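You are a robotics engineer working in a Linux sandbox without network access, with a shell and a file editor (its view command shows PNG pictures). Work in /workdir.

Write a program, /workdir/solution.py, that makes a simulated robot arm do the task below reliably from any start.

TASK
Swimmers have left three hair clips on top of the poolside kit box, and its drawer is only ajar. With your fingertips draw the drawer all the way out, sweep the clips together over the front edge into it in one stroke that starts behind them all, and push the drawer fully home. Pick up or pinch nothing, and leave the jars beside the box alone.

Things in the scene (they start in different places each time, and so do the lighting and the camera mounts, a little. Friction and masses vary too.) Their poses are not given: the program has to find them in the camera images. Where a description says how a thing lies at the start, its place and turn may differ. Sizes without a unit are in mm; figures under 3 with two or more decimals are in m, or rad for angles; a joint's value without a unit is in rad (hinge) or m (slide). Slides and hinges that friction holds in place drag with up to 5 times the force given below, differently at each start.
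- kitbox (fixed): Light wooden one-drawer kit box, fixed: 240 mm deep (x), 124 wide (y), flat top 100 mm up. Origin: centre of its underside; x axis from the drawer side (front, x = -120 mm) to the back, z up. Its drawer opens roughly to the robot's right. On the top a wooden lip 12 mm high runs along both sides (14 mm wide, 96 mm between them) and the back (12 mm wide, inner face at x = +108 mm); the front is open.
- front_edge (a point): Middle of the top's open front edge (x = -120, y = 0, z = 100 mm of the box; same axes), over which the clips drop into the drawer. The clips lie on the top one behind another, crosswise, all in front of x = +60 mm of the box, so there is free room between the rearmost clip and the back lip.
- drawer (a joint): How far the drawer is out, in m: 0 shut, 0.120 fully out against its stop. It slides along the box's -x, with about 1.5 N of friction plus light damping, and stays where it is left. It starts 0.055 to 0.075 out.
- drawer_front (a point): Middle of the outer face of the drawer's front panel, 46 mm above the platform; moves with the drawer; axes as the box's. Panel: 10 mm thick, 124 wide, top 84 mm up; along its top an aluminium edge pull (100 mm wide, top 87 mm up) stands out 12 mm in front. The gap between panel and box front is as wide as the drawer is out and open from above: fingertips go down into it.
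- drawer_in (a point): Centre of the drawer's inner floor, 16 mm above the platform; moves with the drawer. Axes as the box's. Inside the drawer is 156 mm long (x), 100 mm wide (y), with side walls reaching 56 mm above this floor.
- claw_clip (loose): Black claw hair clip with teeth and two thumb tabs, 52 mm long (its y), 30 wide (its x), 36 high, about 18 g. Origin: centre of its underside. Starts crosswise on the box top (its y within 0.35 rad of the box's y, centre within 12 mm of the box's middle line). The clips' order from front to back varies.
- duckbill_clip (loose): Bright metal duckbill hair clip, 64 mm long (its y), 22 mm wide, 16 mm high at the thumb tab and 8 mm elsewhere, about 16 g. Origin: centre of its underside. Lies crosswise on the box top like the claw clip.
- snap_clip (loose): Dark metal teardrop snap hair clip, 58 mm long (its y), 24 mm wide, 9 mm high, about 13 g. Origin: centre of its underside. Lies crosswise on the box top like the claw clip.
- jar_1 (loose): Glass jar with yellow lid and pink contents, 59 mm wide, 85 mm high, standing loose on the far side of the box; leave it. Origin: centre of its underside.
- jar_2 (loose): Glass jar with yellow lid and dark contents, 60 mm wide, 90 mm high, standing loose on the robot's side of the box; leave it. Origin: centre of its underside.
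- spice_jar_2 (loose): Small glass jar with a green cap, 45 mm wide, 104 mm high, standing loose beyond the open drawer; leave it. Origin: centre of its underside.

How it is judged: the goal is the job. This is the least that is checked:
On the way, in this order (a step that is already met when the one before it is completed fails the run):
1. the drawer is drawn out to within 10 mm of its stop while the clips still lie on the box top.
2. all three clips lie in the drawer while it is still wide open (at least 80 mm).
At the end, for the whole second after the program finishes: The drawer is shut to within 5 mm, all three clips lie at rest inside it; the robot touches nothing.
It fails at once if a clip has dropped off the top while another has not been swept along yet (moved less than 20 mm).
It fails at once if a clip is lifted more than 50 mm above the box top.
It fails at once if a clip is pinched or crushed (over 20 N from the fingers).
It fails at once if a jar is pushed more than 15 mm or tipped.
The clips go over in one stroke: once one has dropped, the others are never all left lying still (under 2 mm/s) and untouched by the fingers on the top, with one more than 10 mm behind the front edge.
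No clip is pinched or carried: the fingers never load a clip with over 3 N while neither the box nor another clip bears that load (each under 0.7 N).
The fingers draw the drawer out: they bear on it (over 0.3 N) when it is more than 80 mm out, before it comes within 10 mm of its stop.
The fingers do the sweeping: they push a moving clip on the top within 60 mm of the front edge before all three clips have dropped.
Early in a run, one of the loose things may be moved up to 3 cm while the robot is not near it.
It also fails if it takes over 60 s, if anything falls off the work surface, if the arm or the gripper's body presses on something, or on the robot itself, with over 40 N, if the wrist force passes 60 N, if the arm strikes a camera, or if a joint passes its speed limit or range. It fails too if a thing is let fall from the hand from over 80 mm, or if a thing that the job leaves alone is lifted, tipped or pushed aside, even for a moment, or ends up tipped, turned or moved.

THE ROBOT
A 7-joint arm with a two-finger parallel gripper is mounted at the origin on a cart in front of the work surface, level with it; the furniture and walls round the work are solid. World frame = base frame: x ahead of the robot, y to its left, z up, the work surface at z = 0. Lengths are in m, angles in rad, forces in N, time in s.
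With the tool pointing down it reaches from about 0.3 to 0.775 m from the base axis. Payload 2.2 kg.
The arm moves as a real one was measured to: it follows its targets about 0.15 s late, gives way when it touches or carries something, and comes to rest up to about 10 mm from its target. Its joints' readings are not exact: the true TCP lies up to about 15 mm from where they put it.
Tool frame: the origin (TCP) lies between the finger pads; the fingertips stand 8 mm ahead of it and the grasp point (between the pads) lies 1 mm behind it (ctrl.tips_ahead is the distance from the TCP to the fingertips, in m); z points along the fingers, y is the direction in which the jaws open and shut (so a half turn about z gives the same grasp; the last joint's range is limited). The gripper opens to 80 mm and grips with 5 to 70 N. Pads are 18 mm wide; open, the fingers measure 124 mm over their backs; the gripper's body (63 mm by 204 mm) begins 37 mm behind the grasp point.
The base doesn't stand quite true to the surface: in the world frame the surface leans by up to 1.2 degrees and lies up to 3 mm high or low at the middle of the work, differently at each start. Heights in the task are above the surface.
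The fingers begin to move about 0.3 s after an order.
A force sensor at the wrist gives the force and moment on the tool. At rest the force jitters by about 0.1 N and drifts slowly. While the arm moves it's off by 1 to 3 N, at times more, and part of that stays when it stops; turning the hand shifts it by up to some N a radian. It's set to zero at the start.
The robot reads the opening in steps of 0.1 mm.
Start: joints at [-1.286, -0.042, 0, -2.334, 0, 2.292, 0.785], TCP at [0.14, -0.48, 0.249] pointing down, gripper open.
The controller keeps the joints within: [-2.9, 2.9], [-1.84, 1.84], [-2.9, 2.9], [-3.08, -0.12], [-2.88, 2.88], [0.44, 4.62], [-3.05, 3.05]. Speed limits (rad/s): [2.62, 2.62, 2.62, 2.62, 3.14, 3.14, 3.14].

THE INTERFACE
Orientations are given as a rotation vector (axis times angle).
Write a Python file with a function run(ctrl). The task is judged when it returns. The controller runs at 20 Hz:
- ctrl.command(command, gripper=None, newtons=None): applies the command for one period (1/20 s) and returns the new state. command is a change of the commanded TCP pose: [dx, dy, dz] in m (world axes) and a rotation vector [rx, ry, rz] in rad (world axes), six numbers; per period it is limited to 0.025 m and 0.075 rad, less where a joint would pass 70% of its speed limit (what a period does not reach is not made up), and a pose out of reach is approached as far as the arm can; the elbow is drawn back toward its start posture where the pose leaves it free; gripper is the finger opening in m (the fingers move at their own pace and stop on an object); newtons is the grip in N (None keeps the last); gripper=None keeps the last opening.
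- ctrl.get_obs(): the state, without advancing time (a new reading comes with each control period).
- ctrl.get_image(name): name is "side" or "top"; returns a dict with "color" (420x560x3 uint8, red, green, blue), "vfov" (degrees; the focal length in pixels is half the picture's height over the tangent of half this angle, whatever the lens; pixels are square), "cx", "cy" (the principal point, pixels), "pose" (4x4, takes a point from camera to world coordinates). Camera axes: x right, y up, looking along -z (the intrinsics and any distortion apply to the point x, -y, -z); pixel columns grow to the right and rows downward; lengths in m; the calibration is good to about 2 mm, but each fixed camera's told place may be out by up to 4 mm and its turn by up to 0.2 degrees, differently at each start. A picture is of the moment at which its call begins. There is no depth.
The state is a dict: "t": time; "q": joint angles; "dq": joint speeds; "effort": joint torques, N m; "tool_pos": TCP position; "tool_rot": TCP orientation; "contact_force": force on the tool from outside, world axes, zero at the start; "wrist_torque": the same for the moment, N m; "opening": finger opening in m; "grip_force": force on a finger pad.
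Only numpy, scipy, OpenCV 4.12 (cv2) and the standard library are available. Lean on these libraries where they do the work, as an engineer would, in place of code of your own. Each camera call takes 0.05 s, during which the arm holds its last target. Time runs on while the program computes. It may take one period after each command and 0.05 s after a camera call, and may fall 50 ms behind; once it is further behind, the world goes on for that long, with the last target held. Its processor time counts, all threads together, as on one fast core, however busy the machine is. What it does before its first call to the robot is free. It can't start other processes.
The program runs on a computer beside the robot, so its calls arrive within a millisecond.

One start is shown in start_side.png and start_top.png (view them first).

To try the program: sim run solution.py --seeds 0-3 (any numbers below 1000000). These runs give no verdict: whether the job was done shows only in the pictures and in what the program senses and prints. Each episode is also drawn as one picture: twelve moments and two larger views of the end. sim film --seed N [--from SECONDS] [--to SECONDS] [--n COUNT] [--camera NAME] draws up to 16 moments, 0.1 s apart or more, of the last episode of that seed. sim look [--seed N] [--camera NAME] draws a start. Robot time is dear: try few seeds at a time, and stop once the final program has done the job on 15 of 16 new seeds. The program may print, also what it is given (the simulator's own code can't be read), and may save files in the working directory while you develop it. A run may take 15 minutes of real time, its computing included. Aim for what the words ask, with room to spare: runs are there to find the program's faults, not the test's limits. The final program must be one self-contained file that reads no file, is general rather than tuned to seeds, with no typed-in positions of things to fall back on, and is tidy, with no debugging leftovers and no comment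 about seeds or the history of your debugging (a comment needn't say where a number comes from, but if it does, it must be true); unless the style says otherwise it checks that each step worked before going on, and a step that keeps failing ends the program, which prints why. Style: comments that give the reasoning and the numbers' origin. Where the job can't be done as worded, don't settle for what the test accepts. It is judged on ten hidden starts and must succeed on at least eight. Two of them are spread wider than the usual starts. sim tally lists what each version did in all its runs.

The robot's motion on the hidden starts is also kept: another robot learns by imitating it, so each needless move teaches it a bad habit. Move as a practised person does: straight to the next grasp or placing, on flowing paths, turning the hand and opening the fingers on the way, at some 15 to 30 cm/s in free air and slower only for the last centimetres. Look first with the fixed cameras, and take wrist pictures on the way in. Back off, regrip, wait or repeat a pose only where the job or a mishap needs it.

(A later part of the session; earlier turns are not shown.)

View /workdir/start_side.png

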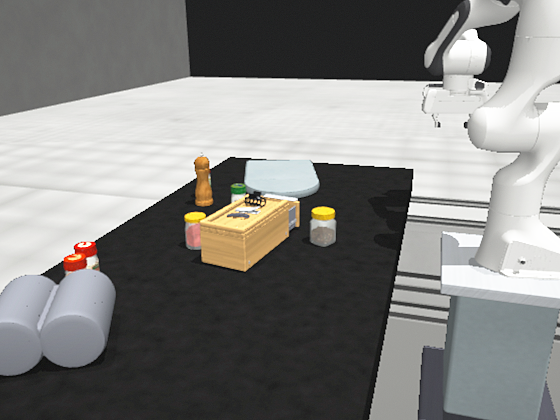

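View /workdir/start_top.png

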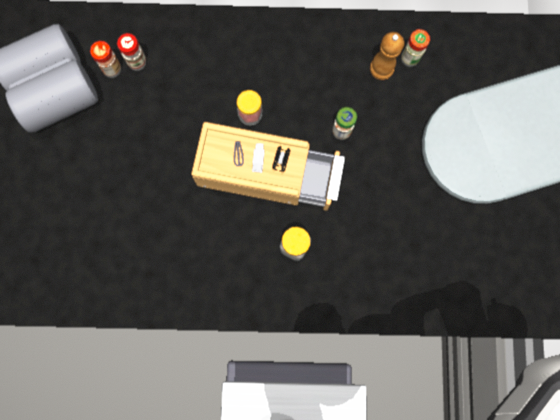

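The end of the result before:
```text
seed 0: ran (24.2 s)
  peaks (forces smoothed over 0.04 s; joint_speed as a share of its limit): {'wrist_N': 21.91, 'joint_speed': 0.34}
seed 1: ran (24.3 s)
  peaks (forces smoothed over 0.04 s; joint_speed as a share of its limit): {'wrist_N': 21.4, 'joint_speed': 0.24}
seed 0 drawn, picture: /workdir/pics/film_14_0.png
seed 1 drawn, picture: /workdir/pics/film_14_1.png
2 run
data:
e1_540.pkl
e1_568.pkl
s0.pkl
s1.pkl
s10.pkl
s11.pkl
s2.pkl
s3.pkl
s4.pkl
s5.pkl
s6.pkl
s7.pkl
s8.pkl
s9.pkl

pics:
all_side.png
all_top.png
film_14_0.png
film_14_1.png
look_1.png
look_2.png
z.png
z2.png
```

View /workdir/pics/film_14_0.png

```bash
cd /workdir; cat > l.py <<'E'
from vis import *
import pickle,sys
np.set_printoptions(precision=1,suppress=True,linewidth=200,floatmode='fixed')
d=pickle.load(open(sys.argv[1],'rb')); box=Box(*d['box'])
Rg=Rot.from_matrix(box.R*[-1,1,-1])
for i,(tag,p,o) in enumerate(d['log']):
    if i%2==0: print(f"{o['t']:.2f} {tag:7s}",box.to_box(p)*1e3-[0,0,8],(box.to_box(o['tool_pos'])-box.to_box(p))*1e3,box.R.T@o['contact_force'],np.degrees(box.R.T@(Rot.from_rotvec(o['tool_rot'])*Rg.inv()).as_rotvec()))
E
python3 l.py data/e1_568.pkl
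cat > v.py <<'E'
from vis import *
import pickle,sys
d=pickle.load(open(sys.argv[1],'rb')); box=Box(*d['box'])
for n in('side','top'):
    cam=Camera(d[n]);o_=[]
    for tag,nn,o,im in d['shots']:
        if nn!=n: continue
        c=cam.project(o['tool_pos']).astype(int)
        if n=='side': v=cv2.getRectSubPix(im,(130,100),(int(c[0]),int(c[1])-15))[...,::-1];v=cv2.resize(v,None,fx=4,fy=4,interpolation=cv2.INTER_CUBIC); cv2.circle(v,(260,260),2,(0,0,255),-1)
        else: v=im[...,::-1].copy(); cv2.circle(v,tuple(map(int,c)),2,(0,0,255),-1)
        cv2.putText(v,tag,(5,20),0,.7,(0,0,255),2);o_.append(v)
    cv2.imwrite(f'pics/all_{n}.png',np.vstack([np.hstack(o_[r*3:r*3+3]) for r in range(4)]))
E
python3 v.py data/e1_568.pkl
```

View /workdir/pics/all_side.png

View /workdir/pics/all_top.png

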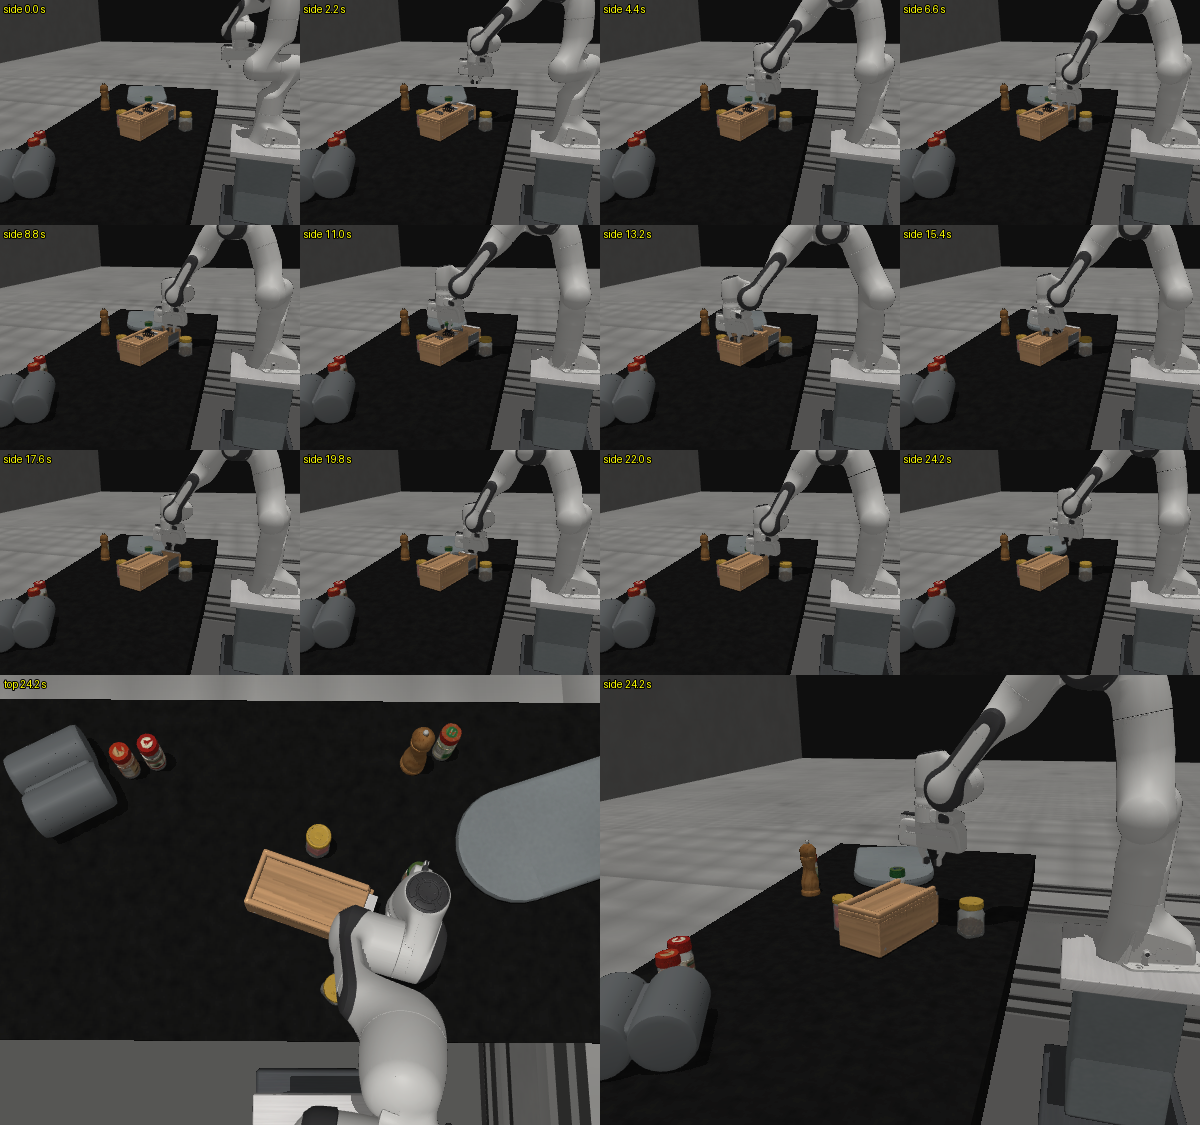

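```text
0.15 a       [-636.7  226.9  240.5] [-0.6  0.4  0.1] [ 0.1  0.1 -0.0] [ 0.0 -0.1 35.9]
0.25 a       [-632.2  224.2  239.9] [-5.0  3.0  0.7] [-0.2  0.1  0.0] [ 0.0 -0.1 35.9]
0.35 a       [-623.7  219.1  238.8] [-12.3   7.1   1.3] [0.4 0.9 0.8] [ 0.1 -0.2 36.1]
0.45 a       [-611.5  211.8  237.2] [-19.1  10.4   0.9] [-0.4  0.5  1.0] [ 0.2 -0.4 35.8]
0.55 a       [-596.2  202.6  235.1] [-24.4  11.8  -0.3] [-0.2  0.8 -1.4] [ 0.4 -0.8 35.2]
0.65 a       [-578.0  191.7  232.7] [-28.4  12.4  -1.3] [ 0.7  1.1 -0.0] [ 0.6 -1.2 34.3]
0.75 a       [-557.5  179.4  230.0] [-31.3  13.7  -1.2] [-2.3  1.8  0.8] [ 1.0 -1.5 33.0]
0.85 a       [-535.1  166.0  227.0] [-33.8  15.3  -0.3] [-1.7 -0.5  0.3] [ 1.3 -1.6 31.4]
0.95 a       [-511.2  151.7  223.8] [-35.3  16.7   0.6] [-1.6  0.5 -1.0] [ 1.5 -1.5 29.6]
1.05 a       [-486.2  136.7  220.4] [-36.0  17.8   1.1] [0.2 0.2 0.6] [ 1.6 -1.3 27.6]
1.15 a       [-460.6  121.4  217.0] [-36.1  18.7   1.4] [ 0.4 -0.7  0.0] [ 1.6 -1.2 25.4]
1.25 a       [-434.7  105.9  213.6] [-35.9  19.5   1.8] [ 0.1  0.5 -0.1] [ 1.6 -1.0 23.1]
1.35 a       [-409.1   90.5  210.2] [-35.0  20.9   3.1] [ 1.2  1.0 -2.4] [ 1.6 -0.7 20.8]
1.45 a       [-384.1   75.5  206.8] [-33.5  22.6   5.6] [-1.5 -0.6 -0.2] [ 1.5 -0.3 18.3]
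1.55 a       [-360.2   61.2  203.6] [-31.2  24.6   7.3] [1.2 0.3 0.7] [ 1.2  0.1 15.9]
1.65 a       [-337.8   47.8  200.6] [-28.3  26.2   7.4] [ 1.4 -0.0  1.5] [ 0.9  0.2 13.4]
1.75 a       [-317.3   35.5  197.9] [-25.2  26.1   7.3] [ 1.4  0.2 -0.4] [ 0.6  0.0 11.0]
1.85 a       [-299.1   24.6  195.5] [-21.9  24.6   7.2] [ 0.4 -1.3 -0.7] [ 0.4 -0.3  8.6]
1.95 a       [-283.7   15.4  193.4] [-18.7  22.4   6.7] [ 0.9 -2.1 -0.6] [ 0.4 -0.5  6.6]
2.05 a       [-271.6    8.1  191.8] [-15.0  19.6   5.7] [ 1.2 -1.9  0.2] [ 0.4 -0.6  4.8]
2.15 a       [-263.0    3.0  190.7] [-10.3  16.2   4.4] [ 0.9  0.2 -0.7] [ 0.5 -0.6  3.3]
2.25 a       [-258.6    0.3  190.1] [-4.4 12.1  3.1] [ 0.6 -1.1  0.7] [ 0.5 -0.7  2.1]
2.35 a_h     [-258.0   -0.0  190.0] [1.5 7.8 1.7] [ 0.8 -0.9 -0.5] [ 0.5 -0.7  1.3]
2.45 a_h     [-258.0   -0.0  190.0] [3.0 5.6 0.8] [ 0.8 -0.4 -0.4] [ 0.5 -0.7  0.8]
2.65 b       [-256.9   -0.0  189.6] [-0.9  5.0  0.9] [-0.1 -0.7 -0.1] [ 0.5 -0.7  0.4]
2.75 b       [-248.8   -0.0  186.3] [-8.5  5.0  4.1] [-0.1 -0.4 -0.4] [ 0.5 -0.6  0.4]
2.85 b       [-234.8   -0.0  180.7] [-18.1   5.0   8.8] [-1.8 -0.9  0.9] [ 0.6 -0.6  0.4]
2.95 b       [-217.3   -0.0  173.7] [-24.0   5.4  12.5] [-0.6 -1.0  0.9] [ 0.9 -0.8  0.5]
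3.05 b       [-198.7   -0.0  166.3] [-25.2   5.3  14.2] [-1.6 -0.6  1.6] [ 1.2 -0.8  0.6]
3.15 b       [-181.2   -0.0  159.3] [-23.0   5.3  13.4] [ 0.3 -0.9 -0.3] [ 1.3 -0.8  0.7]
3.25 b       [-167.2   -0.0  153.7] [-18.0   5.9  10.9] [ 0.0 -0.8  0.3] [ 1.4 -0.8  0.7]
3.35 b       [-159.1   -0.0  150.4] [-10.0   6.7   6.9] [-0.6 -0.5 -0.1] [ 1.4 -0.8  0.7]
3.45 b_h     [-158.0   -0.0  150.0] [-0.4  7.5  2.4] [1.0 0.0 0.2] [ 1.4 -0.7  0.7]
3.55 b_h     [-158.0   -0.0  150.0] [2.9 7.5 0.3] [ 0.7 -0.4 -0.7] [ 1.3 -0.7  0.5]
3.65 b_h     [-158.0   -0.0  150.0] [0.9 6.5 0.5] [-0.2 -0.0 -0.4] [ 1.2 -0.5  0.3]
3.75 b_h     [-158.0   -0.0  150.0] [-1.1  5.6  0.7] [-0.2 -0.5 -0.3] [ 1.2 -0.4  0.1]
3.95 c       [-158.0   -0.0  149.0] [-1.0  5.5  1.4] [ 0.3 -0.3 -0.3] [ 1.1 -0.3  0.2]
4.05 c       [-158.0   -0.0  142.4] [-0.6  5.6  7.9] [ 0.2 -0.4  0.0] [ 1.2 -0.2  0.3]
4.15 c       [-158.0   -0.0  132.5] [-0.9  5.6 16.3] [-0.3 -0.6  0.6] [ 1.2 -0.2  0.2]
4.25 c       [-158.0   -0.0  122.6] [-0.9  5.5 20.0] [-0.7 -0.8  1.3] [ 1.3 -0.3  0.2]
4.35 c       [-158.0   -0.0  116.0] [-0.6  5.9 15.7] [-0.5 -0.7 -0.8] [ 1.4 -0.5  0.2]
4.45 c_h     [-158.0   -0.0  115.0] [-0.5  6.0  5.5] [ 0.8 -0.7 -1.4] [ 1.6 -0.6  0.2]
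4.55 c_h     [-158.0   -0.0  115.0] [-0.5  5.9 -1.1] [ 0.7 -0.7 -1.3] [ 1.6 -0.7  0.2]
4.65 c_h     [-158.0   -0.0  115.0] [-0.5  5.3 -2.0] [ 0.1 -0.7 -0.3] [ 1.4 -0.6  0.2]
4.75 c_h     [-158.0   -0.0  115.0] [-0.2  4.4 -1.4] [-0.3 -0.5  0.4] [ 1.3 -0.5  0.3]
4.95 d       [-158.0   -0.0  114.3] [-0.3  4.0 -0.8] [ 0.2 -0.4 -0.2] [ 1.3 -0.4  0.3]
5.05 d       [-158.0   -0.0  109.7] [-0.4  4.1  3.8] [-0.0 -0.3 -0.1] [ 1.3 -0.3  0.3]
5.15 d       [-158.0   -0.0  101.9] [-0.8  4.1 11.2] [-0.4  0.1 -0.1] [ 1.3 -0.2  0.3]
5.25 d       [-158.0   -0.0   92.5] [-1.0  4.3 17.5] [-1.1 -0.9  1.1] [ 1.3 -0.2  0.3]
5.35 d       [-158.0   -0.0   83.1] [-0.9  5.2 18.9] [ 0.2 -0.6  1.2] [ 1.4 -0.3  0.3]
5.45 d       [-158.0   -0.0   75.3] [-0.7  5.9 15.9] [-0.3 -0.2  0.4] [ 1.5 -0.4  0.3]
5.55 d       [-158.0   -0.0   70.7] [-0.7  6.7  9.9] [ 0.3 -0.3  0.7] [ 1.6 -0.5  0.2]
5.65 d_h     [-158.0   -0.0   70.0] [-0.7  7.1  2.8] [-0.1  0.1 -0.2] [ 1.5 -0.5  0.2]
5.75 d_h     [-158.0   -0.0   70.0] [-0.7  6.8 -0.3] [-0.2 -0.6 -0.4] [ 1.4 -0.5  0.2]
5.85 d_h     [-158.0   -0.0   70.0] [-0.6  5.8  0.1] [-0.1 -0.6 -0.0] [ 1.3 -0.5  0.2]
5.95 d_h     [-158.0   -0.0   70.0] [-0.5  4.9  0.6] [ 0.1 -0.9  0.2] [ 1.2 -0.4  0.3]
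6.15 pull    [-160.3   -0.0   70.0] [1.6 4.8 0.5] [ 0.1 -0.5 -0.0] [ 1.2 -0.2  0.3]
6.25 pull    [-165.0   -0.0   70.0] [5.6 4.8 0.4] [ 0.3 -0.1  0.1] [ 1.2 -0.2  0.3]
6.35 pull    [-169.6   -0.0   70.0] [6.8 4.3 0.3] [ 0.1 -0.2  0.5] [ 1.2 -0.1 -0.1]
6.45 pull    [-174.2   -0.0   70.0] [6.5 3.8 0.1] [ 0.2 -0.3 -0.2] [ 1.2  0.1 -0.5]
6.55 pull    [-178.9    0.0   70.0] [ 6.4  3.3 -0.0] [-0.9  0.1 -0.3] [ 1.2  0.3 -0.7]
6.65 pull    [-183.5    0.0   70.0] [ 6.7  2.9 -0.2] [ 0.1 -0.9 -0.2] [ 1.1  0.4 -0.7]
6.75 pull    [-188.1    0.0   70.0] [ 7.0  2.5 -0.3] [-0.0 -0.6  0.1] [ 1.1  0.6 -0.7]
6.85 pull    [-192.8   -0.0   70.0] [ 9.3  2.4 -0.4] [3.6 1.7 2.6] [ 1.2  0.6 -0.4]
6.95 pull    [-197.4   -0.0   70.0] [12.2  2.3 -0.5] [4.0 2.5 2.9] [ 1.2  0.7 -0.2]
7.05 pull    [-202.0   -0.0   70.0] [12.7  2.1 -0.7] [3.3 2.0 3.0] [ 1.2  0.7 -0.2]
7.15 pull    [-206.7    0.0   70.0] [11.9  2.0 -0.9] [4.2 2.0 3.5] [ 1.2  0.7 -0.2]
7.25 pull    [-211.3   -0.0   70.0] [11.2  1.9 -1.1] [3.7 2.4 1.9] [ 1.3  0.7 -0.2]
7.35 pull    [-216.0   -0.0   70.0] [11.1  1.8 -1.2] [3.6 1.6 3.1] [ 1.3  0.7 -0.2]
7.45 pull    [-220.6    0.0   70.0] [11.4  1.7 -1.3] [4.1 2.5 2.6] [ 1.3  0.7 -0.2]
7.55 pull    [-225.2   -0.0   70.0] [11.5  1.6 -1.4] [4.0 1.6 2.5] [ 1.4  0.7 -0.2]
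7.65 pull    [-229.9   -0.0   70.0] [11.5  1.6 -1.5] [3.1 2.4 2.4] [ 1.4  0.7 -0.2]
7.75 pull    [-234.5   -0.0   70.0] [11.5  1.5 -1.6] [3.6 2.7 2.8] [ 1.4  0.6 -0.2]
7.85 pull    [-239.1    0.0   70.0] [11.4  1.5 -1.6] [3.7 1.9 3.0] [ 1.4  0.6 -0.2]
7.95 pull    [-243.8   -0.0   70.0] [11.4  1.5 -1.6] [3.6 2.5 2.9] [ 1.4  0.6 -0.2]
8.05 pull    [-248.4   -0.0   70.0] [13.7  1.6 -1.7] [8.8 2.1 2.0] [1.5 0.5 0.0]
8.15 pull    [-253.0    0.0   70.0] [18.1  1.6 -1.7] [10.7  3.1  3.8] [1.5 0.4 0.3]
8.25 pull    [-257.7   -0.0   70.0] [22.4  1.6 -1.7] [14.2  3.6  4.7] [1.5 0.3 0.5]
8.35 pull_h  [-260.0   -0.0   70.0] [24.5  1.7 -1.7] [17.8  4.1  5.0] [1.5 0.1 0.7]
8.45 pull_h  [-260.0   -0.0   70.0] [24.5  1.7 -1.6] [18.9  4.1  4.9] [ 1.5 -0.0  0.7]
8.55 pull_h  [-260.0   -0.0   70.0] [24.5  1.7 -1.6] [18.7  4.1  4.6] [ 1.5 -0.1  0.7]
8.65 pull_h  [-260.0   -0.0   70.0] [24.6  1.7 -1.6] [18.5  3.8  4.5] [ 1.5 -0.1  0.7]
8.85 up      [-259.4   -0.0   70.9] [24.0  1.7 -2.5] [18.6  4.0  4.6] [ 1.5 -0.1  0.7]
8.95 up      [-255.4   -0.0   77.4] [20.0  1.6 -8.9] [18.6  3.8  2.6] [ 1.5 -0.1  0.7]
9.05 up      [-248.4    0.0   88.6] [ 13.1   1.5 -19.8] [15.3  2.3 -4.7] [ 1.4 -0.1  0.7]
9.15 up      [-239.7    0.0  102.5] [  4.6   1.2 -33.1] [10.1  2.6 -9.1] [ 1.3 -0.1  0.8]
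9.25 up      [-230.3   -0.0  117.5] [ -4.8  -1.8 -40.7] [ 2.5  0.6 -4.0] [ 0.7 -0.1  0.8]
9.35 up      [-221.6   -0.0  131.4] [-13.3  -7.3 -35.2] [-0.9 -1.5 -0.6] [-0.5  0.0  0.8]
9.45 up      [-214.6    0.0  142.6] [-14.9  -9.3 -23.7] [-0.5 -0.9  2.0] [-0.9  0.1  0.8]
9.55 up      [-210.6   -0.0  149.1] [ -8.9  -8.6 -12.5] [ 0.5 -1.2  0.5] [-0.9  0.2  0.9]
9.65 up_h    [-210.0    0.0  150.0] [-1.7 -6.8 -3.5] [ 0.5 -1.5  1.4] [-0.8  0.2  1.0]
9.75 up_h    [-210.0    0.0  150.0] [ 0.6 -5.1 -1.0] [ 0.2 -0.4  0.6] [-0.7  0.2  1.0]
9.95 over    [-209.0    0.0  150.0] [-0.7 -2.9 -2.8] [-0.0 -0.3  0.0] [-0.4  0.2  0.9]
10.05 over    [-201.8    0.0  150.0] [-8.0 -2.9 -2.8] [-0.1 -0.4 -0.0] [-0.4  0.2  0.9]
10.15 over    [-188.2    0.0  150.0] [-19.9  -2.8  -2.8] [-0.5 -0.4 -0.5] [-0.4  0.2  0.9]
10.25 over    [-169.4    0.0  150.0] [-29.4  -2.3  -2.8] [-1.5  1.0  0.1] [-0.4  0.2  0.9]
10.35 over    [-146.5   -0.0  150.0] [-34.0  -0.8  -2.7] [-2.2 -1.1 -1.1] [-0.4  0.0  1.0]
10.45 over    [-120.4   -0.0  150.0] [-36.2   1.1  -1.7] [ 0.5  0.3 -1.0] [-0.5 -0.2  1.1]
10.55 over    [-92.2   0.0 150.0] [-37.9   2.7   0.5] [-0.4 -1.4  1.0] [-0.8 -0.4  1.2]
10.65 over    [-63.0   0.0 150.0] [-39.3   4.2   2.4] [-1.1 -1.6  1.4] [-1.0 -0.7  1.1]
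10.75 over    [-33.8  -0.0 150.0] [-39.5   5.5   3.3] [-2.0 -0.9  1.8] [-1.0 -1.0  1.1]
10.85 over    [ -5.6   0.0 150.0] [-38.3   6.4   3.5] [-1.9 -0.2 -1.1] [-0.9 -1.3  1.0]
10.95 over    [ 20.5   0.0 150.0] [-35.8   7.0   3.3] [-0.4 -2.2 -0.1] [-0.9 -1.4  1.0]
11.05 over    [ 43.4  -0.0 150.0] [-32.0   7.3   3.1] [ 1.5 -2.3  0.3] [-0.8 -1.5  0.9]
11.15 over    [ 62.2  -0.0 150.0] [-26.8   7.3   2.9] [ 0.3  0.7 -0.6] [-0.8 -1.6  0.8]
11.25 over    [ 75.8  -0.0 150.0] [-20.1   7.0   2.6] [ 1.2 -0.4  0.5] [-0.7 -1.6  0.8]
11.35 over    [ 83.0   0.0 150.0] [-11.6   6.7   2.0] [0.2 0.0 0.4] [-0.5 -1.6  0.7]
11.45 over_h  [ 84.0  -0.0 150.0] [-2.1  6.1  1.3] [ 0.4 -0.5 -1.0] [-0.4 -1.6  0.6]
11.55 over_h  [ 84.0  -0.0 150.0] [1.6 5.0 0.4] [ 0.8 -0.3  0.0] [-0.2 -1.5  0.5]
11.65 over_h  [ 84.0  -0.0 150.0] [ 0.3  3.3 -0.1] [ 0.1 -0.8  0.5] [-0.2 -1.4  0.4]
11.75 over_h  [ 84.0  -0.0 150.0] [-1.3  2.3 -0.1] [-0.6 -0.9  0.2] [-0.2 -1.3  0.2]
11.95 e       [ 84.0  -0.0 149.0] [-1.0  2.3  0.9] [ 0.1 -1.0 -0.2] [-0.3 -1.1  0.3]
12.05 e       [ 84.0  -0.0 142.4] [-0.9  2.5  7.3] [ 0.2 -0.5  0.1] [-0.3 -1.1  0.3]
12.15 e       [ 84.0  -0.0 132.5] [-1.4  2.9 15.1] [ 0.2 -1.3  0.6] [-0.1 -0.9  0.3]
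12.25 e       [ 84.0  -0.0 122.6] [-2.8  4.5 17.9] [ 1.1 -0.3  0.7] [ 0.4 -0.6  0.3]
12.35 e       [ 84.0  -0.0 116.0] [-4.4  6.8 13.7] [ 0.9 -0.7 -0.5] [ 1.2 -0.1  0.3]
12.45 e_h     [ 84.0  -0.0 115.0] [-4.8  7.5  4.5] [-0.2  0.9  0.1] [1.4 0.1 0.3]
12.55 e_h     [ 84.0  -0.0 115.0] [-4.4  6.8 -1.0] [ 0.5 -0.2 -0.4] [1.4 0.1 0.3]
12.65 e_h     [ 84.0  -0.0 115.0] [-3.8  5.7 -1.1] [ 0.0 -0.2  0.4] [1.3 0.1 0.3]
12.75 e_h     [ 84.0  -0.0 115.0] [-3.1  4.4  0.1] [-0.2 -0.1  0.5] [1.1 0.1 0.3]
12.95 touch   [ 84.0  -0.0 114.0] [-3.1  4.1  1.2] [-0.0 -0.4  0.0] [1.0 0.2 0.3]
13.05 touch   [ 84.0  -0.0 112.0] [-3.2  4.1  3.2] [ 0.0 -0.5  0.1] [1.0 0.2 0.3]
13.15 touch   [ 84.0  -0.0 110.0] [-3.4  4.1  4.9] [ 0.0 -0.9  0.2] [1.0 0.3 0.3]
13.25 touch   [ 84.0  -0.0 108.0] [-3.8  4.4  5.5] [ 0.1 -0.5  0.2] [1.1 0.4 0.3]
13.35 touch   [ 84.0  -0.0 106.0] [-4.1  4.7  5.4] [-0.3  0.2  3.7] [1.1 0.5 0.3]
13.45 touch_h [ 84.0  -0.0 105.0] [-4.0  4.6  6.2] [-2.0  3.6  8.4] [1.1 0.5 0.4]
13.55 touch_h [ 84.0  -0.0 105.0] [-4.0  4.6  6.2] [-2.1  3.7  8.7] [1.1 0.6 0.4]
13.65 touch_h [ 84.0  -0.0 105.0] [-4.0  4.7  6.1] [-2.1  4.0  9.7] [1.0 0.6 0.4]
13.75 touch_h [ 84.0  -0.0 105.0] [-4.0  4.6  6.1] [-2.5  4.5 10.3] [1.0 0.7 0.4]
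13.95 sweep   [ 83.7   0.0 105.0] [-3.7  4.6  6.1] [-2.6  4.9 10.7] [1.0 0.7 0.4]
14.05 sweep   [ 81.7  -0.0 105.0] [-1.7  4.6  6.1] [-2.1  5.1 10.7] [1.0 0.8 0.5]
14.15 sweep   [ 77.9   0.0 105.0] [2.0 4.6 6.1] [-0.6  5.8 10.7] [1.0 0.8 0.4]
14.25 sweep   [ 72.3  -0.0 105.0] [7.4 4.5 6.1] [ 1.5  6.5 10.7] [1.0 0.7 0.4]
14.35 sweep   [ 65.3   0.0 105.0] [14.3  4.5  6.1] [ 5.5  6.2 10.0] [1.0 0.6 0.2]
14.45 sweep   [ 56.9  -0.0 105.0] [22.2  4.3  6.0] [8.6 5.3 9.2] [1.0 0.4 0.1]
14.55 sweep   [ 47.3  -0.0 105.0] [27.6  2.4  5.8] [9.3 3.1 9.1] [0.7 0.3 0.1]
14.65 sweep   [ 36.7  -0.0 105.0] [29.5 -0.4  5.6] [8.4 2.3 9.4] [0.4 0.4 0.1]
14.75 sweep   [ 25.3  -0.0 105.0] [29.8 -2.9  5.3] [8.4 1.1 9.0] [0.2 0.4 0.0]
14.85 sweep   [ 13.2  -0.0 105.0] [29.9 -4.6  5.1] [8.4 1.2 7.8] [ 0.1  0.4 -0.0]
14.95 sweep   [  0.6  -0.0 105.0] [30.1 -5.6  4.9] [7.9 0.4 8.0] [ 0.1  0.5 -0.0]
15.05 sweep   [-12.4  -0.0 105.0] [30.3 -6.1  4.7] [7.4 0.2 8.9] [ 0.1  0.5 -0.1]
15.15 sweep   [-25.5   0.0 105.0] [30.2 -6.4  4.5] [8.7 0.9 7.8] [ 0.1  0.5 -0.1]
15.25 sweep   [-38.6  -0.0 105.0] [29.9 -6.5  4.4] [ 8.7 -0.5  7.5] [ 0.1  0.5 -0.1]
15.35 sweep   [-51.6  -0.0 105.0] [29.2 -6.5  4.2] [ 7.4 -1.2  6.7] [ 0.1  0.6 -0.1]
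15.45 sweep   [-64.2  -0.0 105.0] [28.4 -6.4  4.0] [ 8.6 -1.0  8.2] [ 0.2  0.6 -0.1]
15.55 sweep   [-76.3  -0.0 105.0] [27.3 -6.2  3.8] [ 6.5 -0.7  6.8] [ 0.2  0.6 -0.1]
15.65 sweep   [-87.7  -0.0 105.0] [26.1 -6.1  3.7] [ 6.4 -2.1  6.8] [ 0.3  0.6 -0.1]
15.75 sweep   [-98.3   0.0 105.0] [24.6 -5.8  3.5] [ 7.1 -1.9  7.0] [ 0.3  0.6 -0.1]
15.85 sweep   [-107.9   -0.0  105.0] [22.9 -5.6  3.4] [ 7.2 -1.0  6.7] [ 0.3  0.6 -0.1]
15.95 sweep   [-116.3   -0.0  105.0] [21.1 -5.4  3.3] [ 7.3 -0.7  6.5] [ 0.4  0.6 -0.1]
16.05 sweep   [-123.3    0.0  105.0] [19.1 -5.1  3.2] [ 5.9 -1.2  6.7] [ 0.4  0.6 -0.1]
16.15 sweep   [-128.9   -0.0  105.0] [17.0 -4.9  3.1] [ 6.7 -1.2  6.0] [ 0.4  0.6 -0.1]
16.25 sweep   [-132.7   -0.0  105.0] [14.6 -4.7  3.0] [ 5.9 -1.3  6.5] [ 0.5  0.6 -0.0]
16.35 sweep   [-134.7   -0.0  105.0] [12.1 -4.5  3.0] [ 5.8 -1.0  6.4] [ 0.5  0.6 -0.0]
16.45 sweep_h [-135.0   -0.0  105.0] [ 9.5 -4.3  2.9] [ 5.6 -0.5  6.1] [0.5 0.6 0.0]
16.55 sweep_h [-135.0   -0.0  105.0] [ 8.4 -4.3  2.8] [ 6.0 -0.9  6.0] [0.5 0.6 0.0]
16.65 sweep_h [-135.0   -0.0  105.0] [ 8.2 -4.2  2.8] [ 4.6 -0.8  6.6] [ 0.5  0.6 -0.0]
16.75 sweep_h [-135.0   -0.0  105.0] [ 7.9 -4.2  2.8] [ 5.8 -0.9  6.0] [ 0.5  0.6 -0.0]
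16.95 f       [-136.1   -0.0  105.1] [ 9.1 -4.2  2.7] [ 5.7 -1.1  6.0] [ 0.5  0.6 -0.0]
17.05 f       [-144.4   -0.0  105.9] [17.2 -4.2  1.9] [ 6.3 -1.2  6.1] [ 0.5  0.6 -0.0]
17.15 f       [-159.2   -0.0  107.3] [28.3 -4.0  0.0] [ 6.3 -0.3  5.0] [ 0.6  0.6 -0.1]
17.25 f       [-178.7   -0.0  109.2] [31.8 -2.4 -4.9] [ 0.8 -0.1  0.5] [ 1.0  0.8 -0.5]
17.35 f       [-200.9   -0.0  111.4] [30.1 -2.1 -9.2] [-0.2 -0.2 -1.7] [ 1.4  1.0 -0.8]
17.45 f       [-224.1   -0.0  113.6] [ 29.0  -3.3 -10.1] [-0.2 -0.3 -1.6] [ 1.4  1.1 -0.9]
17.55 f       [-246.3   -0.0  115.8] [28.0 -4.0 -9.1] [ 1.4 -0.2 -1.9] [ 1.2  1.2 -0.9]
17.65 f       [-265.8   -0.0  117.7] [24.8 -3.9 -7.8] [ 1.4 -0.4 -0.8] [ 1.0  1.1 -0.9]
17.75 f       [-280.6   -0.0  119.1] [18.5 -3.4 -6.7] [-0.8 -0.2 -0.1] [ 0.8  1.1 -0.9]
17.85 f       [-288.9   -0.0  119.9] [ 9.7 -2.9 -5.8] [ 0.1 -0.9 -0.3] [ 0.6  1.1 -0.9]
17.95 g       [-290.0   -0.0  119.2] [-0.1 -2.1 -4.4] [0.2 0.3 1.0] [ 0.6  1.0 -0.8]
18.05 g       [-290.0   -0.0  113.5] [-3.9 -1.7  1.5] [-0.7 -0.5  0.2] [ 0.5  1.0 -0.6]
18.15 g       [-290.0   -0.0  104.0] [-2.8 -0.9 10.3] [-0.2 -0.4  0.2] [ 0.7  0.9 -0.5]
18.25 g       [-290.0   -0.0   92.5] [-1.0  2.4 18.4] [-0.9  0.4  0.2] [ 1.1  0.8 -0.4]
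18.35 g       [-290.0   -0.0   81.0] [ 0.0  5.0 22.0] [ 0.3 -0.7  1.6] [ 1.4  0.8 -0.4]
18.45 g       [-290.0   -0.0   71.5] [ 0.3  6.2 19.6] [-0.1  0.2  0.4] [ 1.5  0.8 -0.4]
18.55 g       [-290.0   -0.0   65.8] [ 0.3  7.1 12.5] [-0.1  0.4  0.5] [ 1.5  0.9 -0.4]
18.65 g_h     [-290.0   -0.0   65.0] [0.1 7.8 3.3] [ 0.3  0.3 -1.7] [ 1.5  0.9 -0.3]
18.75 g_h     [-290.0   -0.0   65.0] [-0.0  7.1 -0.9] [-0.2 -0.4 -0.4] [ 1.4  0.9 -0.3]
18.95 push    [-286.6   -0.0   65.0] [-3.6  4.4  0.3] [ 0.2 -0.7 -0.0] [ 1.1  0.9 -0.4]
19.05 push    [-279.8   -0.0   65.0] [-9.6  4.2  0.3] [-1.0 -0.4  0.1] [ 1.1  0.8 -0.3]
19.15 push    [-273.0   -0.0   65.0] [-11.6   3.8   0.2] [-1.2 -0.2  0.4] [1.1 0.6 0.1]
19.25 push    [-266.2   -0.0   65.0] [-11.4   3.2   0.0] [-0.5  0.9  0.1] [1.1 0.4 0.7]
19.35 push    [-259.4   -0.0   65.0] [-13.2   2.9  -0.1] [-3.5  2.5  1.4] [1.1 0.3 0.8]
19.45 push    [-252.6   -0.0   65.0] [-16.2   2.8  -0.2] [-3.8  3.2  2.7] [1.1 0.2 0.7]
19.55 push    [-245.8   -0.0   65.0] [-16.9   2.5  -0.3] [-4.1  2.3  2.1] [1.1 0.1 0.7]
19.65 push    [-239.0   -0.0   65.0] [-16.0   2.3  -0.4] [-3.0  2.6  2.8] [1.1 0.1 0.7]
19.75 push    [-232.2    0.0   65.0] [-15.1   2.1  -0.5] [-4.0  2.8  3.0] [1.1 0.0 0.7]
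19.85 push    [-225.4   -0.0   65.0] [-14.8   2.0  -0.5] [-4.2  2.6  2.1] [ 1.1 -0.0  0.7]
19.95 push    [-218.6   -0.0   65.0] [-14.9   2.0  -0.6] [-4.5  1.9  3.4] [ 1.1 -0.1  0.6]
20.05 push    [-211.8   -0.0   65.0] [-14.9   2.1  -0.6] [-4.3  1.0  3.2] [ 1.1 -0.1  0.6]
20.15 push    [-205.0   -0.0   65.0] [-14.9   2.1  -0.5] [-4.3 -0.4  4.3] [ 1.1 -0.2  0.6]
20.25 push    [-198.2   -0.0   65.0] [-14.8   2.1  -0.4] [-3.8 -0.6  2.2] [ 1.1 -0.2  0.6]
20.35 push    [-191.4   -0.0   65.0] [-14.7   2.1  -0.2] [-3.7 -1.4  0.6] [ 1.1 -0.3  0.5]
20.45 push    [-184.6    0.0   65.0] [-14.7   2.2  -0.1] [-3.2 -2.1 -1.0] [ 1.0 -0.3  0.5]
20.55 push    [-177.8    0.0   65.0] [-14.8   2.2   0.1] [-3.8 -3.0 -2.0] [ 0.9 -0.3  0.5]
20.65 push    [-171.0    0.0   65.0] [-14.8   2.4   0.4] [-3.8 -3.5 -2.3] [ 0.9 -0.3  0.5]
20.75 push    [-164.2   -0.0   65.0] [-14.9   2.6   0.7] [-3.9 -2.2 -2.8] [ 0.8 -0.3  0.4]
20.85 push    [-157.4   -0.0   65.0] [-15.0   2.8   1.0] [-3.8 -3.2 -1.4] [ 0.8 -0.3  0.4]
20.95 push    [-150.6   -0.0   65.0] [-15.1   3.0   1.3] [-4.2 -2.4 -1.8] [ 0.7 -0.3  0.4]
21.05 push    [-143.8   -0.0   65.0] [-15.2   3.0   1.4] [-3.7 -2.4 -2.0] [ 0.7 -0.3  0.4]
21.15 push    [-137.0   -0.0   65.0] [-17.7   2.9   1.5] [-3.5 -1.2  0.2] [ 0.6 -0.2  0.5]
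21.25 push    [-130.2    0.0   65.0] [-24.0   2.9   1.5] [-14.4  -0.8   1.8] [ 0.6 -0.0  0.5]
21.35 push_h  [-126.8   -0.0   65.0] [-27.2   2.9   1.6] [-20.2   0.3   3.3] [0.5 0.1 0.6]
21.45 push_h  [-126.8   -0.0   65.0] [-27.2   2.9   1.6] [-21.2   1.0   4.5] [0.5 0.3 0.6]
21.55 push_h  [-126.8   -0.0   65.0] [-27.2   2.9   1.6] [-21.1   1.7   4.8] [0.5 0.3 0.6]
21.65 push_h  [-126.8   -0.0   65.0] [-27.2   2.8   1.6] [-20.9   1.3   4.9] [0.5 0.3 0.6]
21.85 end     [-127.3   -0.0   65.6] [-26.7   2.9   0.9] [-21.1   1.3   5.0] [0.5 0.3 0.6]
21.95 end     [-131.2   -0.0   70.2] [-22.8   2.8  -3.6] [-20.2   1.9   4.7] [0.5 0.3 0.6]
22.05 end     [-138.2   -0.0   78.3] [-16.0   2.7 -11.6] [-16.9   3.1   2.5] [0.5 0.4 0.5]
22.15 end     [-147.4    0.0   88.9] [ -7.0   2.5 -22.0] [-11.4   2.8  -6.3] [0.4 0.4 0.5]
22.25 end     [-157.9    0.0  101.1] [  3.2   1.7 -32.3] [-5.0  2.4 -5.1] [0.3 0.3 0.5]
22.35 end     [-168.9   -0.0  113.9] [ 13.8  -2.9 -33.5] [ 1.9  0.4 -1.7] [-0.4  0.3  0.4]
22.45 end     [-179.4   -0.0  126.1] [ 19.0  -7.1 -27.2] [ 2.0 -0.1  0.1] [-0.9  0.3 -0.1]
22.55 end     [-188.6   -0.0  136.7] [ 16.4  -8.9 -20.2] [-0.1 -0.4 -0.1] [-1.0  0.4 -0.6]
22.65 end     [-195.6   -0.0  144.8] [ 10.6  -8.7 -15.1] [-0.9  0.6  1.3] [-0.9  0.5 -0.8]
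22.75 end     [-199.5    0.0  149.4] [  5.3  -7.6 -10.7] [-0.5  0.0  1.2] [-0.7  0.6 -0.8]
```

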